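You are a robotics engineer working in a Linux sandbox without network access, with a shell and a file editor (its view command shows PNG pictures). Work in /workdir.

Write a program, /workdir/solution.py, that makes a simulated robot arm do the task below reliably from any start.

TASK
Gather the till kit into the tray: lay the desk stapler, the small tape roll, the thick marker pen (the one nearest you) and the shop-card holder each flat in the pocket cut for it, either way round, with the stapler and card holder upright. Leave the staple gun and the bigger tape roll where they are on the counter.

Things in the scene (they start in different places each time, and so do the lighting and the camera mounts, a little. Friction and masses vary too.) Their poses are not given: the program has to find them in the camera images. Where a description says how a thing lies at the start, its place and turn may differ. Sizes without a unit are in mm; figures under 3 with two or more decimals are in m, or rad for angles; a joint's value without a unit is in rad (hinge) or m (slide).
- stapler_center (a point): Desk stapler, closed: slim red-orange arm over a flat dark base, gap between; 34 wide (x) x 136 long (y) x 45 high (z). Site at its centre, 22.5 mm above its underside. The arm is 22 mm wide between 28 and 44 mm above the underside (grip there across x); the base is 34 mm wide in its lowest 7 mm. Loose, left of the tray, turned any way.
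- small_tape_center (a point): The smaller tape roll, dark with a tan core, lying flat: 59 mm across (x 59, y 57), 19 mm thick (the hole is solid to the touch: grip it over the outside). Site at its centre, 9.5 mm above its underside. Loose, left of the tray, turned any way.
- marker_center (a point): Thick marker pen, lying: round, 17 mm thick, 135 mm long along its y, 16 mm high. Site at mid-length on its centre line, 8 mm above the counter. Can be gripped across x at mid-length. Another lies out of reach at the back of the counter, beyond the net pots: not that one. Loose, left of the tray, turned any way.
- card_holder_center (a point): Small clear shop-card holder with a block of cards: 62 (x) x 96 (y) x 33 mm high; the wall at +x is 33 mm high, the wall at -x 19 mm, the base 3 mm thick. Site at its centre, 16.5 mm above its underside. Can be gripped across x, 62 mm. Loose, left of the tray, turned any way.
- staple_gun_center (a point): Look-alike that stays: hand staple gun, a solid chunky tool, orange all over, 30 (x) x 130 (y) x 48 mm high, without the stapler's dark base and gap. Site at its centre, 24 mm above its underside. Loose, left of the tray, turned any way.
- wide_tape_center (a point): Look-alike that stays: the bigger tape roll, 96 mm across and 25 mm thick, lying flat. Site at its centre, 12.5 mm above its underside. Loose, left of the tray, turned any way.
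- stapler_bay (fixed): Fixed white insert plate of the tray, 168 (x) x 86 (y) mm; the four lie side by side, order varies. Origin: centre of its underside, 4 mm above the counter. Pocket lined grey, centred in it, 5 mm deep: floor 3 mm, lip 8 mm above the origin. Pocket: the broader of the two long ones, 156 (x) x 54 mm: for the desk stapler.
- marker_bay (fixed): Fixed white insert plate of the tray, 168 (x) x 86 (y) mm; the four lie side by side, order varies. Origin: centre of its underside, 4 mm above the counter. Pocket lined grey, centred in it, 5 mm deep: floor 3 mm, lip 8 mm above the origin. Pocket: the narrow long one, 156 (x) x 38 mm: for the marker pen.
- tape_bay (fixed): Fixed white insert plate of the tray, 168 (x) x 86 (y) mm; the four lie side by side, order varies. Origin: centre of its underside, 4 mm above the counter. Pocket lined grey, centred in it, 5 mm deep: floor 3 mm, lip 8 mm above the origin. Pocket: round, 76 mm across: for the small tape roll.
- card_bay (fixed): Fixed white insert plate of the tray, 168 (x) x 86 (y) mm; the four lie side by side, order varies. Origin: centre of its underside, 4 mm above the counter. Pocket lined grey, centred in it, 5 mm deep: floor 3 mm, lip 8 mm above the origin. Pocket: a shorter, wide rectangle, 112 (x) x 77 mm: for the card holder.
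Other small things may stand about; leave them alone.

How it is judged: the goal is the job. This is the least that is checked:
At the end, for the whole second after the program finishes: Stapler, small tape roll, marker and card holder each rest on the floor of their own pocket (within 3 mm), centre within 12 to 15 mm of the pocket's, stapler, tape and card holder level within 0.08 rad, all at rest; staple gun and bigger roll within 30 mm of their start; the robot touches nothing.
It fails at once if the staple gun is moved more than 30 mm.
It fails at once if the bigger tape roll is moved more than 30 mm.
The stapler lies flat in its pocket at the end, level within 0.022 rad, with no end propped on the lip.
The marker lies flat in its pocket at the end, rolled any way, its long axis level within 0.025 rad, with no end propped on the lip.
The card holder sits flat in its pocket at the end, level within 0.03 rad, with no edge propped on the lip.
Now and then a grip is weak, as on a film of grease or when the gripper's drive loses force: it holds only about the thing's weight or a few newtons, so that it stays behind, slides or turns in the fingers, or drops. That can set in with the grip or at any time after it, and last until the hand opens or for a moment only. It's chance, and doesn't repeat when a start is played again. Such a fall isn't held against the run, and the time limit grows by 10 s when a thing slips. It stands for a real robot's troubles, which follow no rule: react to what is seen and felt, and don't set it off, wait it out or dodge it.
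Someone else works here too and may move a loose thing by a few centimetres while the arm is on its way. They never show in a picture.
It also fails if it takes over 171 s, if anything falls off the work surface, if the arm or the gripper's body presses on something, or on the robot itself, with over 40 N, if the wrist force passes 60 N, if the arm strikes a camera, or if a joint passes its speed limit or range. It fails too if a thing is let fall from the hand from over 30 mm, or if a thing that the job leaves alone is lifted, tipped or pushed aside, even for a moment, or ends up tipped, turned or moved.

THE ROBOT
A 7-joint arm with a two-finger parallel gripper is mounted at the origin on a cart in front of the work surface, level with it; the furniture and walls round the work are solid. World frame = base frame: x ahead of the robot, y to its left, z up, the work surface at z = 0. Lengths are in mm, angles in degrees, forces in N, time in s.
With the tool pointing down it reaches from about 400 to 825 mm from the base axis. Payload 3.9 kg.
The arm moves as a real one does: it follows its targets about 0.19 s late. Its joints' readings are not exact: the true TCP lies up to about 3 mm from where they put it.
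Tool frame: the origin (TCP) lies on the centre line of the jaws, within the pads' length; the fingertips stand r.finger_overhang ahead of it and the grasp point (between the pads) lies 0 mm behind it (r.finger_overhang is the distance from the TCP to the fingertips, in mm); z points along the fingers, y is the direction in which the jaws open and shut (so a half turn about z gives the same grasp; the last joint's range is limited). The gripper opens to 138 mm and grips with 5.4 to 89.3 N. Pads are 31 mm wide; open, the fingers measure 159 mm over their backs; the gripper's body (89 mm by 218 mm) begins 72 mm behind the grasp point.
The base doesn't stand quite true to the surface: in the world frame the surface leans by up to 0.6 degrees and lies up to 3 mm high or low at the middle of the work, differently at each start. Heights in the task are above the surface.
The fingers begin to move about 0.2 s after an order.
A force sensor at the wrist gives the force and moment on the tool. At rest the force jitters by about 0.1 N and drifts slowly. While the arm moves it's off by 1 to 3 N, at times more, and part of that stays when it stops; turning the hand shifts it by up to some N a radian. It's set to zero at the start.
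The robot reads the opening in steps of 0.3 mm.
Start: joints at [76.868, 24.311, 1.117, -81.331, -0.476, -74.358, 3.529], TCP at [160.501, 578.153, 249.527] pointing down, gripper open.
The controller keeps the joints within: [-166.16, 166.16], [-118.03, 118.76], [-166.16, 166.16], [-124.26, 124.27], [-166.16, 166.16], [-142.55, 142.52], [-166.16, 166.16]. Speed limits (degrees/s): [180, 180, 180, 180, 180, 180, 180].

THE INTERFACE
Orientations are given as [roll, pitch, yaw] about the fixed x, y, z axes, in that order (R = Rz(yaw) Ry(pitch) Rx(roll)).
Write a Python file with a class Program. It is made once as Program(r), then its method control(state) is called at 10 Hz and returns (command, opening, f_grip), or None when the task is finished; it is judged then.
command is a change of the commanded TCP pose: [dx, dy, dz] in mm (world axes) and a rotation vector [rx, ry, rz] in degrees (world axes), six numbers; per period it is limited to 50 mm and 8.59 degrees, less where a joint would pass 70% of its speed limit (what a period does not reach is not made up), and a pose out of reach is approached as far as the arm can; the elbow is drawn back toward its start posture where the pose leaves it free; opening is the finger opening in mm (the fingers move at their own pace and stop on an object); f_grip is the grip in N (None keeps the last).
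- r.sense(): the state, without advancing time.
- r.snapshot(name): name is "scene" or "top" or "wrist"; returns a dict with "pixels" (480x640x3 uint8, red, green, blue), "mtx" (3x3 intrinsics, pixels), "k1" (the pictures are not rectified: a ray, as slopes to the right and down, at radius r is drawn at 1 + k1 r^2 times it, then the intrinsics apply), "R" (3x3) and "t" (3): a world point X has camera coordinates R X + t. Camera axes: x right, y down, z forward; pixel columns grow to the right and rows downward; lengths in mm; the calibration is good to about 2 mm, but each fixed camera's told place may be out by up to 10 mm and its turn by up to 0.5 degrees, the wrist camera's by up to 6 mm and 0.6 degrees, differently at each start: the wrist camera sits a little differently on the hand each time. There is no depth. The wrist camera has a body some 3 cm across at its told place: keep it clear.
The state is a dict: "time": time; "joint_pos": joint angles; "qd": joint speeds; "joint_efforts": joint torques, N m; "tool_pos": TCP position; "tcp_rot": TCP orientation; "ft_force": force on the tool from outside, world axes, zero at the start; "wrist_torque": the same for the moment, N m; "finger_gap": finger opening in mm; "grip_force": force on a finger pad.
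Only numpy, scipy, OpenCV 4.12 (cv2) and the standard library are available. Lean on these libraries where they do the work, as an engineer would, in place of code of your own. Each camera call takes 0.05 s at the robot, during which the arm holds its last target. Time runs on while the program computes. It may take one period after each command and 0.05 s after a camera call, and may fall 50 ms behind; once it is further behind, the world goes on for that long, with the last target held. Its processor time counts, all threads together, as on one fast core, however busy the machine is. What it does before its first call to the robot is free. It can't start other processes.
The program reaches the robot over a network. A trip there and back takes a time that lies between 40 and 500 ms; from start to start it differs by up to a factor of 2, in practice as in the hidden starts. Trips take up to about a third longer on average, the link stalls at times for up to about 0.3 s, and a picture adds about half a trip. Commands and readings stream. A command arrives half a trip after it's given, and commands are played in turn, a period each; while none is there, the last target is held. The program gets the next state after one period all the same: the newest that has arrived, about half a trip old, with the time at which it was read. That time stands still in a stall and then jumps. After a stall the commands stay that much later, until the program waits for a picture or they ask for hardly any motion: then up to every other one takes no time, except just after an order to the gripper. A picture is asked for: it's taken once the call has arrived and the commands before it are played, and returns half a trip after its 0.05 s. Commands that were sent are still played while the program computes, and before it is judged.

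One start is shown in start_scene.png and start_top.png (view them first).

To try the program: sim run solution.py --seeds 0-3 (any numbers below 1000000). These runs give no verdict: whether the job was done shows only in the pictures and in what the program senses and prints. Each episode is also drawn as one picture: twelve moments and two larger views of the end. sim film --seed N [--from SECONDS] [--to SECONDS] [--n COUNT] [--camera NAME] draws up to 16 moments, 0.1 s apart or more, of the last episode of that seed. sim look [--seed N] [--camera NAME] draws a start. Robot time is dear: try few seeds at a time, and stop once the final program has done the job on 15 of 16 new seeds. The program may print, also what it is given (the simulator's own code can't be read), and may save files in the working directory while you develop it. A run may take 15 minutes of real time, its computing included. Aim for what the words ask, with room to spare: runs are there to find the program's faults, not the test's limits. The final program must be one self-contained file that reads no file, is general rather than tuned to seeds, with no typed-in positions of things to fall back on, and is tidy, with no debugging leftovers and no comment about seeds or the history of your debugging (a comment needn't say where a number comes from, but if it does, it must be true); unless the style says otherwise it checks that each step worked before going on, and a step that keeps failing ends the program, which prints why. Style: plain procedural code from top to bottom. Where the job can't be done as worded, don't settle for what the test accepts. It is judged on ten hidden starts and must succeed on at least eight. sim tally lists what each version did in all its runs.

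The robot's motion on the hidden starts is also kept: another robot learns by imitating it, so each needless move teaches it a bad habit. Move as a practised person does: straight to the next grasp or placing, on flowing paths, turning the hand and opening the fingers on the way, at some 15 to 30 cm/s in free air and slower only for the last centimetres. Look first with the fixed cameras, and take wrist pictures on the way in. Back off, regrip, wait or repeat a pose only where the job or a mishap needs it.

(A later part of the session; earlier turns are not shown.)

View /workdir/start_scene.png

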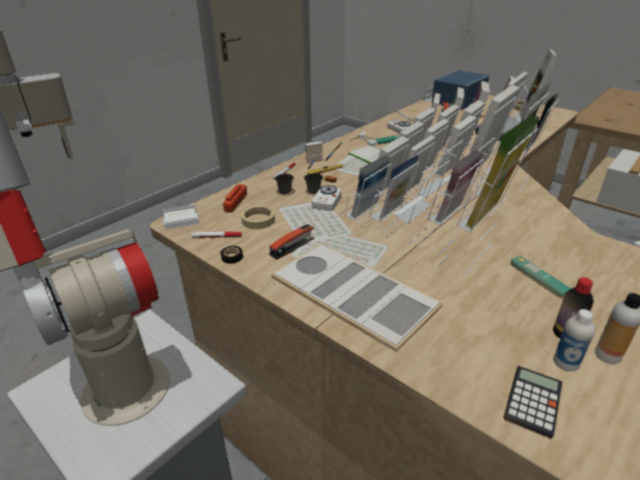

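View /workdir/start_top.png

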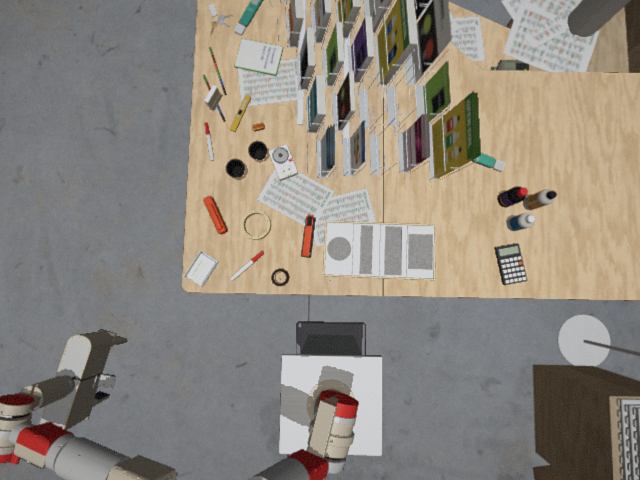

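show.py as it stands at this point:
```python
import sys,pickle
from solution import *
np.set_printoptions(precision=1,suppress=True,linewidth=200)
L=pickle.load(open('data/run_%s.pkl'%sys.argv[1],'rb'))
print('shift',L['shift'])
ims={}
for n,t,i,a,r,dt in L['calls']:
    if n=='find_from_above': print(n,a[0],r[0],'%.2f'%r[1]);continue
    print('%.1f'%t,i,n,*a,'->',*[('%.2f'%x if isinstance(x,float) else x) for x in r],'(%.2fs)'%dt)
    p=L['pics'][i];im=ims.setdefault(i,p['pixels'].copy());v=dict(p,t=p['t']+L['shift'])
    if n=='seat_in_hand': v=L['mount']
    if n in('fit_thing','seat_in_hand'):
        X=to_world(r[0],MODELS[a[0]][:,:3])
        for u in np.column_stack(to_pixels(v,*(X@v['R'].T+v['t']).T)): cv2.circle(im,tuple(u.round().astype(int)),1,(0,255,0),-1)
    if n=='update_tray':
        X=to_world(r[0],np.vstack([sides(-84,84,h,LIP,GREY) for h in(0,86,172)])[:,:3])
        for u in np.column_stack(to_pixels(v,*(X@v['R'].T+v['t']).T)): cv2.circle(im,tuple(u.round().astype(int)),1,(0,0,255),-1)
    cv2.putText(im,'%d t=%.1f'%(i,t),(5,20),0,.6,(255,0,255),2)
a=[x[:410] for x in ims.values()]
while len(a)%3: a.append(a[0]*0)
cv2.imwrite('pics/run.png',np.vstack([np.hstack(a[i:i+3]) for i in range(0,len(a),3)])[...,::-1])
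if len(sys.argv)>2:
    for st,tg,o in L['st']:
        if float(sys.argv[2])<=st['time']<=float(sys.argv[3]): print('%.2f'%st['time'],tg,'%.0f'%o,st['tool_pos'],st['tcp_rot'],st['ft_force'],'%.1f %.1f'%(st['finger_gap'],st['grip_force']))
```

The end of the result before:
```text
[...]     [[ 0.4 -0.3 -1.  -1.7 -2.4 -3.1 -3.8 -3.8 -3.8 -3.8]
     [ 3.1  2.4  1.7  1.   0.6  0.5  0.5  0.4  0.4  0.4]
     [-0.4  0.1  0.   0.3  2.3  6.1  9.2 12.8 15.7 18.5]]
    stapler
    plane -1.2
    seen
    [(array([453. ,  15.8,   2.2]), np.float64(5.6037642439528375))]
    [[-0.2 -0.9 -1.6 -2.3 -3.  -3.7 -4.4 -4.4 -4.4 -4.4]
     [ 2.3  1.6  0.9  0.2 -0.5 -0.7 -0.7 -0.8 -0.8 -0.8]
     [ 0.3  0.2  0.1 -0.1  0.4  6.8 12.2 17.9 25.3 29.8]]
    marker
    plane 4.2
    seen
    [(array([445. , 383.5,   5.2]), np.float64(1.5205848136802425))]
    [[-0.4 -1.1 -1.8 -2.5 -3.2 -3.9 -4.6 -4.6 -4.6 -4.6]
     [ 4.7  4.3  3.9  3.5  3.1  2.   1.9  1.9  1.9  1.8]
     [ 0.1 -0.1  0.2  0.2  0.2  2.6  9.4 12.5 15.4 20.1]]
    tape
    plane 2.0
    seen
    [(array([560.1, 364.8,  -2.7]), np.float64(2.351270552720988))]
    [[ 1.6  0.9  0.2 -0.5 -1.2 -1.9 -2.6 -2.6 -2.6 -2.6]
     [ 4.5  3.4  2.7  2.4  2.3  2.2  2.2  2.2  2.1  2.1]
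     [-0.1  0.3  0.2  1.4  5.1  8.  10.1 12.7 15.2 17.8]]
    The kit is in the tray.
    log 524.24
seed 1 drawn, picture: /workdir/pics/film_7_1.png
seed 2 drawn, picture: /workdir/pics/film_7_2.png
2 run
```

```bash
cd /workdir; python3 show.py 501.65 0 16; cp pics/run.png pics/run1.png; python3 show.py 524.24
```

View /workdir/pics/run1.png

View /workdir/pics/run.png

```text
shift [-4.6  3.   1.3]
find_from_above stapler [577.1  30.    0.   81.2   0. ] 0.72
find_from_above staple gun [412.6 133.    0.  -15.2   0. ] 0.81
find_from_above tape [403.6 385.9   0.    0.    0. ] 0.89
find_from_above big tape [602.2 427.1   0.    0.    0. ] 0.45
find_from_above marker [583.5 175.1   0.   46.1   0. ] 0.80
find_from_above card holder [395.5 236.8   0.   71.1   0. ] 0.78
4.8 2 fit_thing stapler [577.1  30.    0.   81.2   0. ] 24 18 -> [587.4  18.7   0.   81.6   0. ] 0.80 (0.02s)
4.8 2 note_height stapler [587.4  18.7   0.   81.6   0. ] -> [587.4  18.9   0.5  81.6   0. ] (array([587.3,  20.3,   3.8]), np.float64(6.649725715733417)) (0.01s)
14.0 3 seat_in_hand stapler [  0.   0. -31.   0.   0.] -> [ 13.7   0.2 -40.3   0.  -15.8] 0.57 (0.03s)
14.0 3 update_tray -> [ 489.7 -267.3    2.9   10.2    0. ] True (0.02s)
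16.8 4 update_tray -> [ 490.3 -267.5    2.7   10.     0. ] True (0.02s)
16.8 4 fit_thing stapler [ 512.5 -394.2    9.9   10.2    0. ] 20 12 -> [ 512.7 -393.4    9.9   10.3    0. ] 0.82 (0.02s)
20.3 5 fit_thing tape [413.9 374.7   1.    0.    0. ] 24 18 -> [411.9 376.8   1.    0.    0. ] 0.89 (0.01s)
20.3 5 note_height tape [411.9 376.8   1.    0.    0. ] -> [411.2 376.8  -1.2   0.    0. ] (array([410.6, 376.8,  -2.6]), np.float64(2.70714225217205)) (0.01s)
29.6 6 seat_in_hand tape [  0.   0. -19.   0.   0.] -> [ -0.4   0.1 -20.6   0.    0. ] 0.90 (0.02s)
29.6 6 update_tray -> [ 489.7 -266.7    3.5   10.2    0. ] True (0.02s)
32.4 7 update_tray -> [ 490.1 -266.3    3.1   10.2    0. ] True (0.02s)
32.4 7 fit_thing tape [ 497.3 -309.    10.5   10.2    0. ] 20 12 -> [ 499.2 -306.1   10.5   10.2    0. ] 0.82 (0.01s)
34.9 8 fit_thing marker [593.8 163.9   0.3  46.1   0. ] 24 18 -> [591.6 163.1   0.3  46.3   0. ] 0.73 (0.02s)
34.9 8 note_height marker [591.6 163.1   0.3  46.3   0. ] -> [592.  163.5   2.   46.3   0. ] (array([593.1, 164.3,   5.7]), np.float64(2.362495216855645)) (0.01s)
44.1 9 seat_in_hand marker [  0.    0.  -14.5   0.    0. ] -> [  0.3   0.7 -24.9   0.   -2.3] 0.93 (0.02s)
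44.1 9 update_tray -> [ 489.8 -265.5    3.    10.2    0. ] True (0.02s)
46.9 10 update_tray -> [ 490.  -265.5    2.6   10.1    0. ] True (0.03s)
46.9 10 fit_thing marker [ 482.2 -223.2   10.    10.2    0. ] 20 12 -> [ 482.1 -222.5   10.    10.3    0. ] 0.60 (0.02s)
49.4 11 fit_thing card holder [405.8 225.7   1.1  71.1   0. ] 24 18 -> [404.4 227.6   1.1  70.8   0. ] 0.91 (0.02s)
49.4 11 note_height card holder [404.4 227.6   1.1  70.8   0. ] -> [404.4 227.6   1.3  70.8   0. ] (array([404.5, 228.1,   2.6]), np.float64(3.5701905996947887)) (0.01s)
57.8 12 seat_in_hand card holder [  0.    0.  -19.5   0.    0. ] -> [  0.6  -0.1 -18.4   0.    2.1] 0.86 (0.03s)
57.8 12 update_tray -> [ 490.1 -264.4    3.4   10.4    0. ] True (0.02s)
60.7 13 update_tray -> [ 490.3 -264.1    3.2   10.4    0. ] True (0.03s)
60.7 13 fit_thing card holder [ 466.7 -137.6   10.4   10.4    0. ] 20 12 -> [ 467.3 -136.9   10.4   10.5    0. ] 0.79 (0.02s)
0.00 [161.9 576.3 249.   74.5] 64 [153.4 577.3 240.6] [-179.7    0.9   74.9] [0. 0. 0.] 137.6 0.0
1.92 [167.4 569.1 246.9  74.6] 64 [152.8 577.8 240.1] [-179.7    0.9   75. ] [-0.5  0.6 -1.6] 137.6 0.0
2.02 [178.4 554.6 242.6  74.8] 64 [152.8 577.8 240.2] [-179.7    0.9   75. ] [-0.4  0.8 -1.3] 137.6 0.0
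2.12 [193.5 534.7 236.7  75. ] 64 [152.8 577.8 240.2] [-179.7    0.9   75. ] [-0.8  0.8 -1.6] 137.6 0.0
2.21 [210.  513.  230.3  75.3] 64 [154.5 577.3 240.5] [-179.7    0.8   75.1] [-0.9  1.4 -3. ] 133.1 0.0
2.31 [226.5 491.3 223.9  75.6] 64 [161.7 572.8 242.6] [-179.8    0.4   75. ] [-0.2  1.8 -0.4] 110.4 0.0
2.42 [243.  469.6 217.5  75.8] 64 [174.1 559.5 241.2] [180.    0.2  75. ] [-0.8  0.3 -0.4] 81.3 0.0
2.51 [259.5 447.9 211.2  76.1] 64 [186.8 544.1 237.6] [179.9   0.1  75.1] [-1.   2.6 -0.8] 66.6 0.0
2.62 [276.  426.2 204.8  76.4] 64 [203.6 522.8 231.8] [179.9   0.1  75.3] [0.6 1.5 0.3] 64.3 0.0
2.72 [292.5 404.5 198.4  76.6] 64 [220.  501.6 225.9] [179.9   0.1  75.6] [ 0.  -0.5 -0.9] 64.0 0.0
2.82 [308.9 382.8 192.   76.9] 64 [236.5 480.1 219.7] [179.9   0.1  75.8] [-1.2  0.2 -0.1] 64.0 0.0
2.92 [325.4 361.1 185.6  77.2] 64 [254.5 456.6 212.9] [179.9   0.1  76.1] [-1.2  0.5 -1.2] 64.0 0.0
3.02 [341.9 339.4 179.2  77.4] 64 [269.6 436.8 207.2] [179.9   0.1  76.3] [-0.3  0.5 -2.3] 64.0 0.0
3.12 [358.4 317.7 172.8  77.7] 64 [286.1 415.1 200.9] [179.9   0.1  76.6] [ 0.7  0.  -1.4] 64.0 0.0
3.23 [374.9 296.  166.4  78. ] 64 [304.  391.6 194. ] [179.9   0.1  76.9] [ 1.1  1.3 -3.1] 64.0 0.0
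3.33 [391.4 274.3 160.   78.2] 64 [320.5 369.9 187.6] [179.9   0.1  77.1] [-0.8  1.5 -2.7] 64.0 0.0
3.41 [407.9 252.6 153.6  78.5] 64 [334.2 351.9 182.3] [179.9   0.1  77.4] [ 0.8  0.3 -1.6] 64.0 0.0
3.51 [424.4 230.9 147.2  78.8] 64 [350.7 330.3 177.1] [179.9  -0.1  77.6] [-2.   0.9 -1.3] 64.0 0.0
3.62 [440.9 209.2 140.8  79. ] 64 [368.7 306.9 172.4] [179.8  -0.2  77.9] [ 0.1  0.2 -2.8] 64.0 0.0
3.72 [457.4 187.5 134.4  79.3] 64 [385.1 285.3 166.4] [179.8  -0.3  78.2] [-0.   1.  -1.8] 64.0 0.0
3.83 [473.9 165.8 128.   79.6] 64 [403.  261.9 159.7] [179.7  -0.3  78.5] [ 0.1  0.5 -2.5] 64.0 0.0
3.92 [490.4 144.1 121.6  79.8] 64 [418.2 242.1 153.9] [179.7  -0.3  78.7] [-1.9  1.6 -3.5] 64.0 0.0
4.03 [506.9 122.4 115.2  80.1] 64 [434.5 217.7 145.7] [179.8  -0.2  79. ] [-1.8  1.7 -2.4] 64.0 0.0
4.10 [523.4 100.7 108.8  80.4] 64 [444.2 200.1 139.3] [-179.9    0.    79.2] [-1.   0.9 -2.5] 64.0 0.0
4.22 [539.9  79.  102.4  80.6] 64 [460.1 173.7 131.3] [-179.5    0.3   79.5] [-0.3  0.1 -2.2] 64.0 0.0
4.32 [555.3  58.6  96.4  80.9] 64 [477.3 151.7 125.2] [-179.6    0.3   79.7] [ 1.   0.3 -2.3] 64.0 0.0
4.41 [567.4  42.7  91.8  81.1] 64 [492.9 130.5 119.7] [-179.7    0.3   79.7] [-0.8  1.   0.1] 64.0 0.0
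4.52 [574.3  33.7  89.1  81.2] 64 [510.7 106.5 112.9] [-179.6    0.3   79.9] [ 0.7  1.4 -0.9] 64.0 0.0
4.62 [576.7  30.5  88.1  81.2] 64 [528.2  83.5 106.1] [-179.6    0.3   80.2] [ 1.9  0.6 -1.5] 64.0 0.0
4.72 [577.1  30.   88.   81.2] 64 [542.5  64.7 100.6] [-179.7    0.3   80.4] [ 0.7 -0.3 -1.8] 64.0 0.0
4.83 [577.8  29.2  87.1  81.2] 64 [558.   43.4  95.3] [-180.     0.1   80.1] [ 0.7  1.6 -2.5] 64.0 0.0
5.20 [580.   26.8  83.3  81.3] 64 [575.7  29.2  88.5] [180.  -0.  81.] [-0.2  0.8 -1.4] 64.0 0.0
5.31 [583.3  23.3  74.9  81.5] 64 [576.4  30.   88.2] [-180.    -0.    81.1] [-0.4  1.1 -1.6] 64.0 0.0
5.42 [586.   20.3  62.   81.6] 64 [576.8  30.6  87.9] [-180.    -0.    81.3] [-0.2  0.8 -1.7] 64.0 0.0
5.50 [587.2  19.   47.2  81.6] 64 [577.2  31.1  87. ] [-179.9   -0.    81.4] [-0.4  0.4 -1.2] 64.0 0.0
5.60 [587.4  18.9  33.8  81.6] 64 [577.9  31.7  83.7] [-179.7    0.    81.7] [-0.7  1.4 -1.5] 64.0 0.0
5.72 [587.4  18.9  24.7  81.6] 64 [580.6  28.6  75.2] [-179.7    0.    81.9] [-1.8  0.9 -2.4] 64.0 0.0
5.82 [587.4  18.9  20.5  81.6] 64 [586.1  22.6  65. ] [180.    0.   81.6] [-0.9  0.7 -2.3] 64.0 0.0
5.92 [587.4  18.9  19.5  81.6] 64 [591.9  17.7  53. ] [179.5  -0.1  81.3] [-0.9  1.5 -2. ] 64.0 0.0
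6.01 [587.4  18.9  19.5  81.6] 64 [591.7  14.   40.9] [179.5   0.   81.1] [-0.6 -1.4 -1.5] 64.0 0.0
6.12 [587.4  18.9  19.5  81.6] 64 [587.3  16.7  29.4] [-179.8    0.    81.4] [-0.8  1.3 -2.9] 64.0 0.0
6.22 [587.4  18.9  19.5  81.6] 64 [587.7  18.7  23.8] [-179.9   -0.    81.6] [-0.5  1.4 -1.3] 64.0 0.0
6.31 [587.4  18.9  19.5  81.6] 64 [587.6  19.8  21.4] [-180.    -0.    81.7] [-0.5  0.9 -2.3] 64.0 0.0
6.42 [587.4  18.9  19.5  81.6] 64 [587.6  20.7  20.4] [180.   -0.   81.8] [-0.5  1.  -1.6] 64.0 0.0
6.52 [587.4  18.9  18.8  81.6] 64 [587.5  21.1  20. ] [180.   -0.   81.8] [-0.4  0.7 -1.7] 64.0 0.0
6.62 [587.4  18.9  18.1  81.6] 64 [587.4  21.2  19.7] [-180.    -0.    81.8] [-0.3  0.9 -1.9] 64.0 0.0
6.71 [587.4  18.9  17.4  81.6] 64 [587.3  21.   19.4] [-180.     0.    81.8] [-0.5  0.6 -1.3] 64.0 0.0
6.82 [587.4  18.9  16.7  81.6] 64 [587.3  20.4  19.1] [-180.     0.    81.8] [-0.1  1.1 -2.2] 64.0 0.0
6.91 [587.4  18.9  16.   81.6] 64 [587.3  19.6  18.9] [-180.     0.    81.7] [-0.3  0.9 -1.9] 64.0 0.0
7.02 [587.4  18.9  15.3  81.6] 64 [587.5  19.1  18.5] [180.   -0.   81.6] [ 0.2  0.9 -1.6] 64.0 0.0
7.11 [587.4  18.9  14.6  81.6] 64 [587.6  18.9  18.2] [180.   -0.   81.6] [-0.1  1.2 -1.4] 64.0 0.0
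7.22 [587.4  18.9  13.9  81.6] 64 [587.4  18.8  17.2] [180.   -0.   81.6] [-0.2  0.9 -1.9] 64.0 0.0
7.31 [587.4  18.9  13.2  81.6] 64 [587.4  18.8  16.4] [180.   -0.   81.6] [-0.4  0.6 -1.5] 64.0 0.0
7.40 [587.4  18.9  12.5  81.6] 64 [587.4  18.8  15.8] [180.   -0.   81.6] [-0.3  0.4 -1.6] 64.0 0.0
7.51 [587.4  18.9  11.8  81.6] 64 [587.4  18.8  14.9] [-180.    -0.    81.6] [-0.6  0.5 -1.4] 64.0 0.0
7.62 [587.4  18.9  11.1  81.6] 64 [587.4  18.8  14.2] [-180.    -0.    81.6] [-0.6  0.8 -1.9] 64.0 0.0
7.71 [587.4  18.9  10.4  81.6] 64 [587.4  18.8  13.5] [-180.    -0.    81.6] [-0.1  0.8 -1.5] 64.0 0.0
7.80 [587.4  18.9   9.7  81.6] 64 [587.4  18.9  12.8] [-180.    -0.    81.6] [-0.3  0.6 -1. ] 64.0 0.0
7.91 [587.4  18.9   9.   81.6] 64 [587.4  18.9  12.1] [-180.    -0.    81.6] [-0.1  0.6 -1.4] 64.0 0.0
8.00 [587.4  18.9   8.3  81.6] 64 [587.4  18.9  11.5] [-180.    -0.    81.6] [-0.1  0.7 -1.2] 64.0 0.0
8.12 [587.4  18.9   7.6  81.6] 64 [587.4  18.9  10.6] [-180.    -0.    81.6] [-0.1  0.7 -1.3] 64.0 0.0
8.20 [587.4  18.9   6.9  81.6] 64 [587.4  18.9  10.5] [-180.     0.    81.6] [-0.4  1.1  2.2] 64.0 1.8
8.31 [587.4  18.9   6.9  81.6] 64 [587.4  18.9  10.4] [-180.     0.    81.6] [-1.5  0.9  7.6] 64.0 4.4
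8.39 [587.4  18.9   6.9  81.6] 64 [587.4  18.8  10.4] [-180.     0.    81.6] [-1.9  1.  10.7] 64.0 6.0
8.52 [587.4  18.9   6.9  81.6] 64 [587.4  18.9  10.4] [-180.     0.    81.6] [-2.8  1.3 15. ] 64.0 8.1
8.61 [587.4  18.9   6.9  81.6] 64 [587.4  18.8  10.3] [-180.     0.    81.6] [-3.1  1.5 17.1] 64.0 9.2
8.72 [587.4  18.9   7.2  81.6] 64 [587.4  18.9  10.3] [-180.     0.    81.6] [-3.4  1.5 18.3] 64.0 9.9
8.82 [587.4  18.9   8.6  81.6] 64 [587.4  18.8  10.3] [-179.9    0.    81.6] [-3.5  1.4 19.4] 64.0 10.3
8.91 [587.4  18.9  11.2  81.6] 64 [587.4  18.8  10.3] [-179.9    0.1   81.6] [-3.6  1.5 20. ] 64.0 10.7
9.01 [587.4  18.9  14.9  81.6] 64 [587.4  18.8  10.3] [-179.9    0.1   81.6] [-3.8  1.6 20.9] 64.0 11.1
9.10 [587.4  18.9  18.9  81.6] 64 [587.4  18.9  10.3] [-179.9    0.1   81.6] [-4.   1.7 21.4] 64.0 11.4
9.21 [587.4  18.9  22.9  81.6] 64 [587.4  18.8  10.2] [-179.9    0.1   81.6] [-4.3  1.7 22. ] 64.0 11.6
9.31 [587.4  18.9  26.9  81.6] 64 [587.4  18.8  10.3] [-179.9    0.1   81.5] [-2.5  1.8 19.5] 64.0 10.5
9.41 [587.4  18.9  30.6  81.6] 64 [587.4  18.8  10.4] [-179.9    0.1   81.5] [0.7 1.2 5.8] 64.0 3.6
9.50 [587.4  18.9  33.4  81.6] 64 [587.2  18.9  10.8] [-179.9    0.    81.5] [ 1.   0.7 -3.2] 64.0 0.0
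9.61 [587.4  18.9  35.   81.6] 64 [583.8  18.7  15.1] [-179.5    0.1   81.5] [-0.8  1.1 -1.7] 64.0 0.0
9.71 [587.4  18.9  35.5  81.6] 64 [582.6  18.4  20.1] [-179.4    0.1   81.5] [-0.2  1.1 -1.5] 64.0 0.0
9.80 [587.4  18.9  35.5  81.6] 64 [582.9  18.5  25.3] [-179.4    0.1   81.6] [-1.1  0.1 -0.3] 64.0 0.0
9.91 [587.4  18.9  35.6  81.6] 64 [585.3  18.7  30.3] [-179.7    0.1   81.6] [-0.4  0.8 -1.8] 64.0 0.0
10.01 [587.4  18.9  35.5  81.6] 64 [586.2  18.8  33.1] [-179.9    0.    81.6] [-0.2  0.7 -1.8] 64.0 0.0
10.11 [587.4  18.9  34.8  81.6] 64 [586.7  18.8  34.5] [-179.9    0.    81.6] [-0.2  0.7 -1.4] 64.0 0.0
10.21 [587.4  18.9  33.4  81.6] 64 [586.9  18.9  35.1] [-179.9    0.    81.6] [ 0.1  0.6 -1.5] 64.0 0.0
10.31 [587.4  18.9  32.2  81.6] 64 [587.1  18.8  35.3] [-180.     0.    81.6] [ 0.1  0.5 -1.8] 64.0 0.0
10.41 [587.4  18.9  31.6  81.6] 64 [587.2  18.9  35.3] [-180.     0.    81.6] [ 0.   0.6 -1.8] 64.0 0.0
10.52 [587.4  18.9  31.5  81.6] 64 [587.2  18.9  35.3] [-180.    -0.    81.6] [ 0.1  0.6 -1.7] 64.0 0.0
10.61 [587.4  18.9  31.5  81.6] 64 [587.4  18.9  35.2] [-180.    -0.    81.6] [ 0.1  0.7 -2. ] 64.0 0.0
10.69 [587.4  18.9  31.5  81.6] 64 [588.5  19.   35.3] [179.8  -0.   81.6] [-0.1  0.3 -1.8] 64.0 0.0
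10.81 [587.4  18.9  31.5  81.6] 64 [589.3  19.1  35.2] [179.7  -0.1  81.6] [-0.3  0.8 -1.8] 64.0 0.0
10.92 [587.4  18.9  31.5  81.6] 64 [589.7  19.1  35.2] [179.6  -0.1  81.6] [ 0.1  0.8 -1.7] 64.0 0.0
11.01 [587.4  18.9  31.5  81.6] 64 [590.   19.1  35.2] [179.6  -0.1  81.6] [-0.1  0.7 -1.8] 64.0 0.0
11.12 [587.4  18.9  31.5  81.6] 0 [589.8  19.1  34.3] [179.7  -0.1  81.6] [-0.1  0.8 -1.9] 64.0 0.0
11.22 [587.4  18.9  31.5  81.6] 0 [589.6  19.1  33.6] [179.7  -0.1  81.6] [-0.1  0.8 -1.6] 64.0 0.0
11.32 [587.4  18.9  31.5  81.6] 0 [589.5  19.1  33.1] [179.8  -0.1  81.6] [-0.1  0.9 -1.8] 64.0 0.0
11.41 [587.4  18.9  31.5  81.6] 0 [589.   19.   32.4] [179.8  -0.   81.6] [ 0.2  0.7 -2.3] 64.0 0.0
11.51 [587.4  18.9  31.5  81.6] 0 [588.1  18.9  31.9] [179.9  -0.   81.6] [ 0.   0.3 -2. ] 60.8 0.0
11.61 [587.4  18.9  31.5  81.6] 0 [587.8  18.9  31.7] [180.   -0.   81.6] [-0.2  0.6 -1.8] 38.7 0.0
11.71 [587.4  18.9  32.8  81.6] 0 [587.7  18.9  31.6] [180.   -0.   81.6] [ 0.1  0.5 -1.7] 21.4 25.0
11.81 [587.4  18.9  38.2  81.6] 0 [587.7  18.9  31.6] [180.   -0.   81.6] [ 0.1  0.6 -1.3] 21.4 25.0
11.92 [587.4  18.9  48.8  81.6] 0 [587.7  18.9  31.6] [180.   -0.   81.6] [ 0.1  0.6 -0.7] 21.4 25.0
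12.02 [587.4  18.9  63.5  81.6] 0 [587.7  18.9  31.6] [180.   -0.   81.6] [ 0.2  0.5 -0.4] 21.4 25.0
12.11 [587.   16.6  78.2  81.2] 0 [587.7  18.9  31.6] [180.   -0.   81.6] [ 0.2  0.5 -0.4] 21.4 25.0
12.21 [585.4   7.7  89.   79.7] 0 [586.5  18.9  32.1] [-179.8    0.    81.6] [ 1.6  1.  -4. ] 21.4 25.0
12.29 [582.1 -10.4  94.5  76.5] 0 [580.5  18.5  37.1] [-179.     0.2   81.6] [-0.2  0.6 -5.2] 21.4 25.0
12.41 [577.5 -35.5  96.   72.1] 0 [582.1  18.3  53.1] [-179.2    0.2   81.5] [-0.7  0.4 -2.8] 21.4 25.0
12.51 [572.6 -62.9  96.   67.3] 0 [587.3  17.8  69.3] [179.9  -0.1  81.3] [ 0.1  2.1 -0.7] 21.4 25.0
12.60 [567.6 -90.5  96.   62.5] 0 [586.3  12.9  80.9] [179.9  -0.1  80.4] [-0.3  3.4 -2.5] 21.4 25.0
12.71 [ 562.6 -118.    96.    57.7] 0 [583.7  -3.6  89.8] [179.9  -0.1  77.6] [-0.7  0.8 -1.1] 21.4 25.0
12.82 [ 557.6 -145.6   96.    52.9] 0 [579.9 -28.7  94.3] [179.9  -0.   73.4] [ 0.4  1.3 -3.1] 21.4 25.0
12.91 [ 552.6 -173.1   96.    48.1] 0 [576.9 -52.9  96.1] [179.8  -0.   69.2] [ 1.6  0.9 -3. ] 21.4 25.0
13.00 [ 547.6 -200.7   96.    43.3] 0 [572.5 -77.8  97. ] [179.8  -0.   64.9] [-0.6 -0.8 -2.3] 21.4 25.0
13.12 [ 542.6 -228.2   96.    38.5] 0 [ 565.6 -109.7   98.2] [179.7  -0.1  59.4] [-0.5  2.7 -2.8] 21.4 25.0
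13.21 [ 537.6 -255.8   96.    33.7] 0 [ 558.9 -134.4  100.2] [179.9  -0.   55. ] [ 0.6  1.2 -1.3] 21.4 25.0
13.31 [ 532.6 -283.3   96.    28.9] 0 [ 553.5 -161.6  100.7] [180.   -0.1  50.2] [ 1.2  2.2 -4.5] 21.4 25.0
13.42 [ 527.6 -310.9   96.    24. ] 0 [ 548.2 -191.2  101.1] [180.   -0.1  44.9] [-1.3 -0.5 -4.8] 21.4 25.0
13.51 [ 522.6 -338.2   96.    19.3] 0 [ 543.5 -216.3  101.1] [180.   -0.1  40.5] [-1.1  0.5 -4. ] 21.4 25.0
13.62 [ 518.2 -362.6   96.    15. ] 0 [ 538.2 -245.9  101.1] [180.   -0.1  35.3] [-1.6 -0.2 -4. ] 21.4 25.0
13.71 [ 515.1 -379.9   96.    12. ] 0 [ 533.6 -271.   101.2] [180.   -0.1  30.9] [-1.6  0.5 -4.7] 21.4 25.0
13.81 [ 513.6 -388.2   96.    10.6] 0 [ 528.6 -298.4  101.2] [-180.    -0.1   26.1] [ 0.2 -1.  -4.4] 21.4 25.0
13.91 [ 513.2 -390.2   96.    10.2] 0 [ 523.5 -325.5  101.2] [-180.    -0.1   21.4] [-0.3 -0.  -4.1] 21.4 25.0
14.02 [ 513.2 -390.6   94.7   10.2] 0 [ 517.6 -354.1  101.1] [179.9  -0.2  16.6] [-0.8 -0.9 -4.9] 21.4 25.0
14.45 [ 513.  -391.6   89.5   10.2] 0 [ 512.6 -390.1   97. ] [-180.    -0.2   10.1] [-1.8  1.4 -4.2] 21.4 25.0
14.56 [ 512.8 -392.9   79.2   10.2] 0 [ 513.3 -389.7   96.5] [-180.    -0.1   10.2] [-1.4  1.1 -4.1] 21.4 25.0
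14.65 [ 512.6 -393.9   66.1   10.2] 0 [ 513.4 -389.6   96. ] [-180.    -0.    10.2] [-1.5  0.7 -3.8] 21.4 25.0
14.75 [ 512.5 -394.2   54.7   10.2] 0 [ 513.8 -389.6   95.2] [-179.9    0.    10.3] [-1.1  0.7 -3.7] 21.4 25.0
14.86 [ 512.5 -394.2   47.4   10.2] 0 [ 514.8 -390.8   91.9] [-179.9   -0.    10.3] [-2.1  1.7 -1.9] 21.4 25.0
14.96 [ 512.5 -394.2   43.5   10.2] 0 [ 517.1 -394.3   83.6] [179.6  -0.3  10.3] [-1.6 -0.5 -3.3] 21.4 25.0
15.05 [ 512.5 -394.2   41.7   10.2] 0 [ 515.4 -394.9   72.4] [179.8  -0.2  10.2] [-1.4  0.9 -3.6] 21.4 25.0
15.16 [ 512.5 -394.2   41.    10.2] 0 [ 512.  -394.2   59.8] [-179.9    0.1   10.1] [-1.9  0.3 -4.4] 21.4 25.0
15.24 [ 512.5 -394.2   40.9   10.2] 0 [ 511.8 -393.8   52.5] [-179.8    0.1   10.1] [-1.2  0.8 -5. ] 21.4 25.0
15.35 [ 512.5 -394.2   40.9   10.2] 0 [ 512.3 -394.2   46.6] [-179.9    0.1   10.2] [-0.7  0.1 -4.1] 21.4 25.0
15.45 [ 512.5 -394.2   40.9   10.2] 0 [ 512.4 -394.2   43.6] [-180.     0.    10.2] [-1.4  0.4 -3.8] 21.4 25.0
15.53 [ 512.5 -394.2   40.9   10.2] 40 [ 512.5 -394.2   42.3] [-180.     0.    10.2] [-1.3  0.7 -4. ] 21.4 25.0
15.66 [ 512.5 -394.2   40.9   10.2] 40 [ 512.5 -394.2   41. ] [-180.     0.    10.2] [-1.6  0.7 -4.1] 21.4 25.0
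15.73 [ 512.5 -394.2   40.9   10.2] 40 [ 512.3 -394.1   40.2] [-179.9    0.1   10.2] [-1.4  0.9 -4.2] 21.4 25.0
15.86 [ 512.5 -394.2   40.9   10.2] 40 [ 512.2 -394.    39.6] [-179.9    0.1   10.2] [-1.7  1.5  0.4] 21.4 25.0
15.95 [ 512.5 -394.2   40.9   10.2] 40 [ 512.5 -394.2   39.1] [-179.9    0.1   10.2] [-1.2  0.2 -1.1] 24.3 0.0
shift [0.1 4.8 2.7]
find_from_above stapler [440.   25.8   0.   29.6   0. ] 0.72
find_from_above staple gun [668.7 300.    0.  119.9   0. ] 0.65
find_from_above tape [569.1 367.8   0.    0.    0. ] 0.84
find_from_above big tape [453.2 218.1   0.    0.    0. ] 0.47
find_from_above marker [452.2 387.1   0.   85.7   0. ] 0.86
find_from_above card holder [582.2 105.7   0.  110.1   0. ] 0.57
4.8 2 fit_thing card holder [582.2 105.7   0.  110.1   0. ] 24 18 -> [576.7 102.8   0.  108.3   0. ] 0.71 (0.03s)
4.8 2 note_height card holder [576.7 102.8   0.  108.3   0. ] -> [576.7 102.8   0.1 108.3   0. ] (array([576.6, 102.6,   0.3]), np.float64(5.532289818482168)) (0.02s)
14.0 3 seat_in_hand card holder [  0.    0.  -19.5   0.    0. ] -> [  6.8  -0.9 -31.7   0.  -27.6] 0.67 (0.03s)
14.0 3 update_tray -> [ 504.6 -248.9   -2.5   -9.9    0. ] True (0.03s)
17.0 4 update_tray -> [ 504.1 -248.7   -2.3   -9.5    0. ] True (0.02s)
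17.0 4 fit_thing card holder [ 482.3 -376.     4.5   -9.9    0. ] 20 12 -> [ 481.6 -376.1    4.5  -10.1    0. ] 0.78 (0.02s)
19.4 5 fit_thing stapler [434.4  22.9  -1.4  29.6   0. ] 24 18 -> [452.   15.   -1.4  29.4   0. ] 0.87 (0.02s)
19.4 5 note_height stapler [452.   15.   -1.4  29.4   0. ] -> [452.   15.1  -1.2  29.4   0. ] (array([453. ,  15.8,   2.2]), np.float64(5.6037642439528375)) (0.01s)
28.3 6 seat_in_hand stapler [  0.   0. -31.   0.   0.] -> [ -2.1  -0.3 -35.3   0.    1.9] 0.75719655 (0.03s)
28.3 6 update_tray -> [ 504.3 -246.7   -3.2   -9.8    0. ] True (0.02s)
31.4 7 update_tray -> [ 503.9 -247.2   -2.9   -9.7    0. ] True (0.02s)
31.4 7 fit_thing stapler [ 497.  -289.1    3.8   -9.8    0. ] 20 12 -> [ 496.5 -289.2    3.8  -10.1    0. ] 0.84 (0.02s)
34.8 8 fit_thing marker [446.6 384.3  -0.   85.7   0. ] 24 18 -> [445.  385.4  -0.   85.5   0. ] 0.89 (0.01s)
34.8 8 note_height marker [445.  385.4  -0.   85.5   0. ] -> [444.9 383.8   4.2  85.5   0. ] (array([445. , 383.5,   5.2]), np.float64(1.5205848136802425)) (0.02s)
44.7 9 seat_in_hand marker [   0.     0.   -14.5 -180.     0. ] -> [  -1.1   -0.3  -20.9 -180.   -18.4] 0.49924403 (0.03s)
44.7 9 update_tray -> [ 504.1 -247.2    0.4   -9.6    0. ] True (0.02s)
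47.8 10 update_tray -> [ 504.6 -247.     0.4   -9.6    0. ] True (0.03s)
47.8 10 fit_thing marker [ 511.3 -204.8    7.4 -189.6    0. ] 20 12 -> [ 511.1 -205.7    7.4 -189.4    0. ] 0.70 (0.02s)
50.7 11 fit_thing tape [563.5 364.9   3.9   0.    0. ] 24 18 -> [562.4 364.4   3.9   0.    0. ] 0.93 (0.01s)
50.7 11 note_height tape [562.4 364.4   3.9   0.    0. ] -> [561.8 364.5   2.    0.    0. ] (array([560.1, 364.8,  -2.7]), np.float64(2.351270552720988)) (0.01s)
60.1 12 seat_in_hand tape [  0.   0. -19.   0.   0.] -> [ -2.2   0.  -22.8   0.    0. ] 0.93 (0.02s)
60.1 12 update_tray -> [ 503.9 -246.    -0.2   -9.6    0. ] True (0.02s)
63.0 13 update_tray -> [ 503.6 -245.1    0.9  -10.     0. ] True (0.03s)
63.0 13 fit_thing tape [ 525.3 -118.8    6.8   -9.6    0. ] 20 12 -> [ 525.2 -119.     6.8   -9.6    0. ] 0.91 (0.01s)
```

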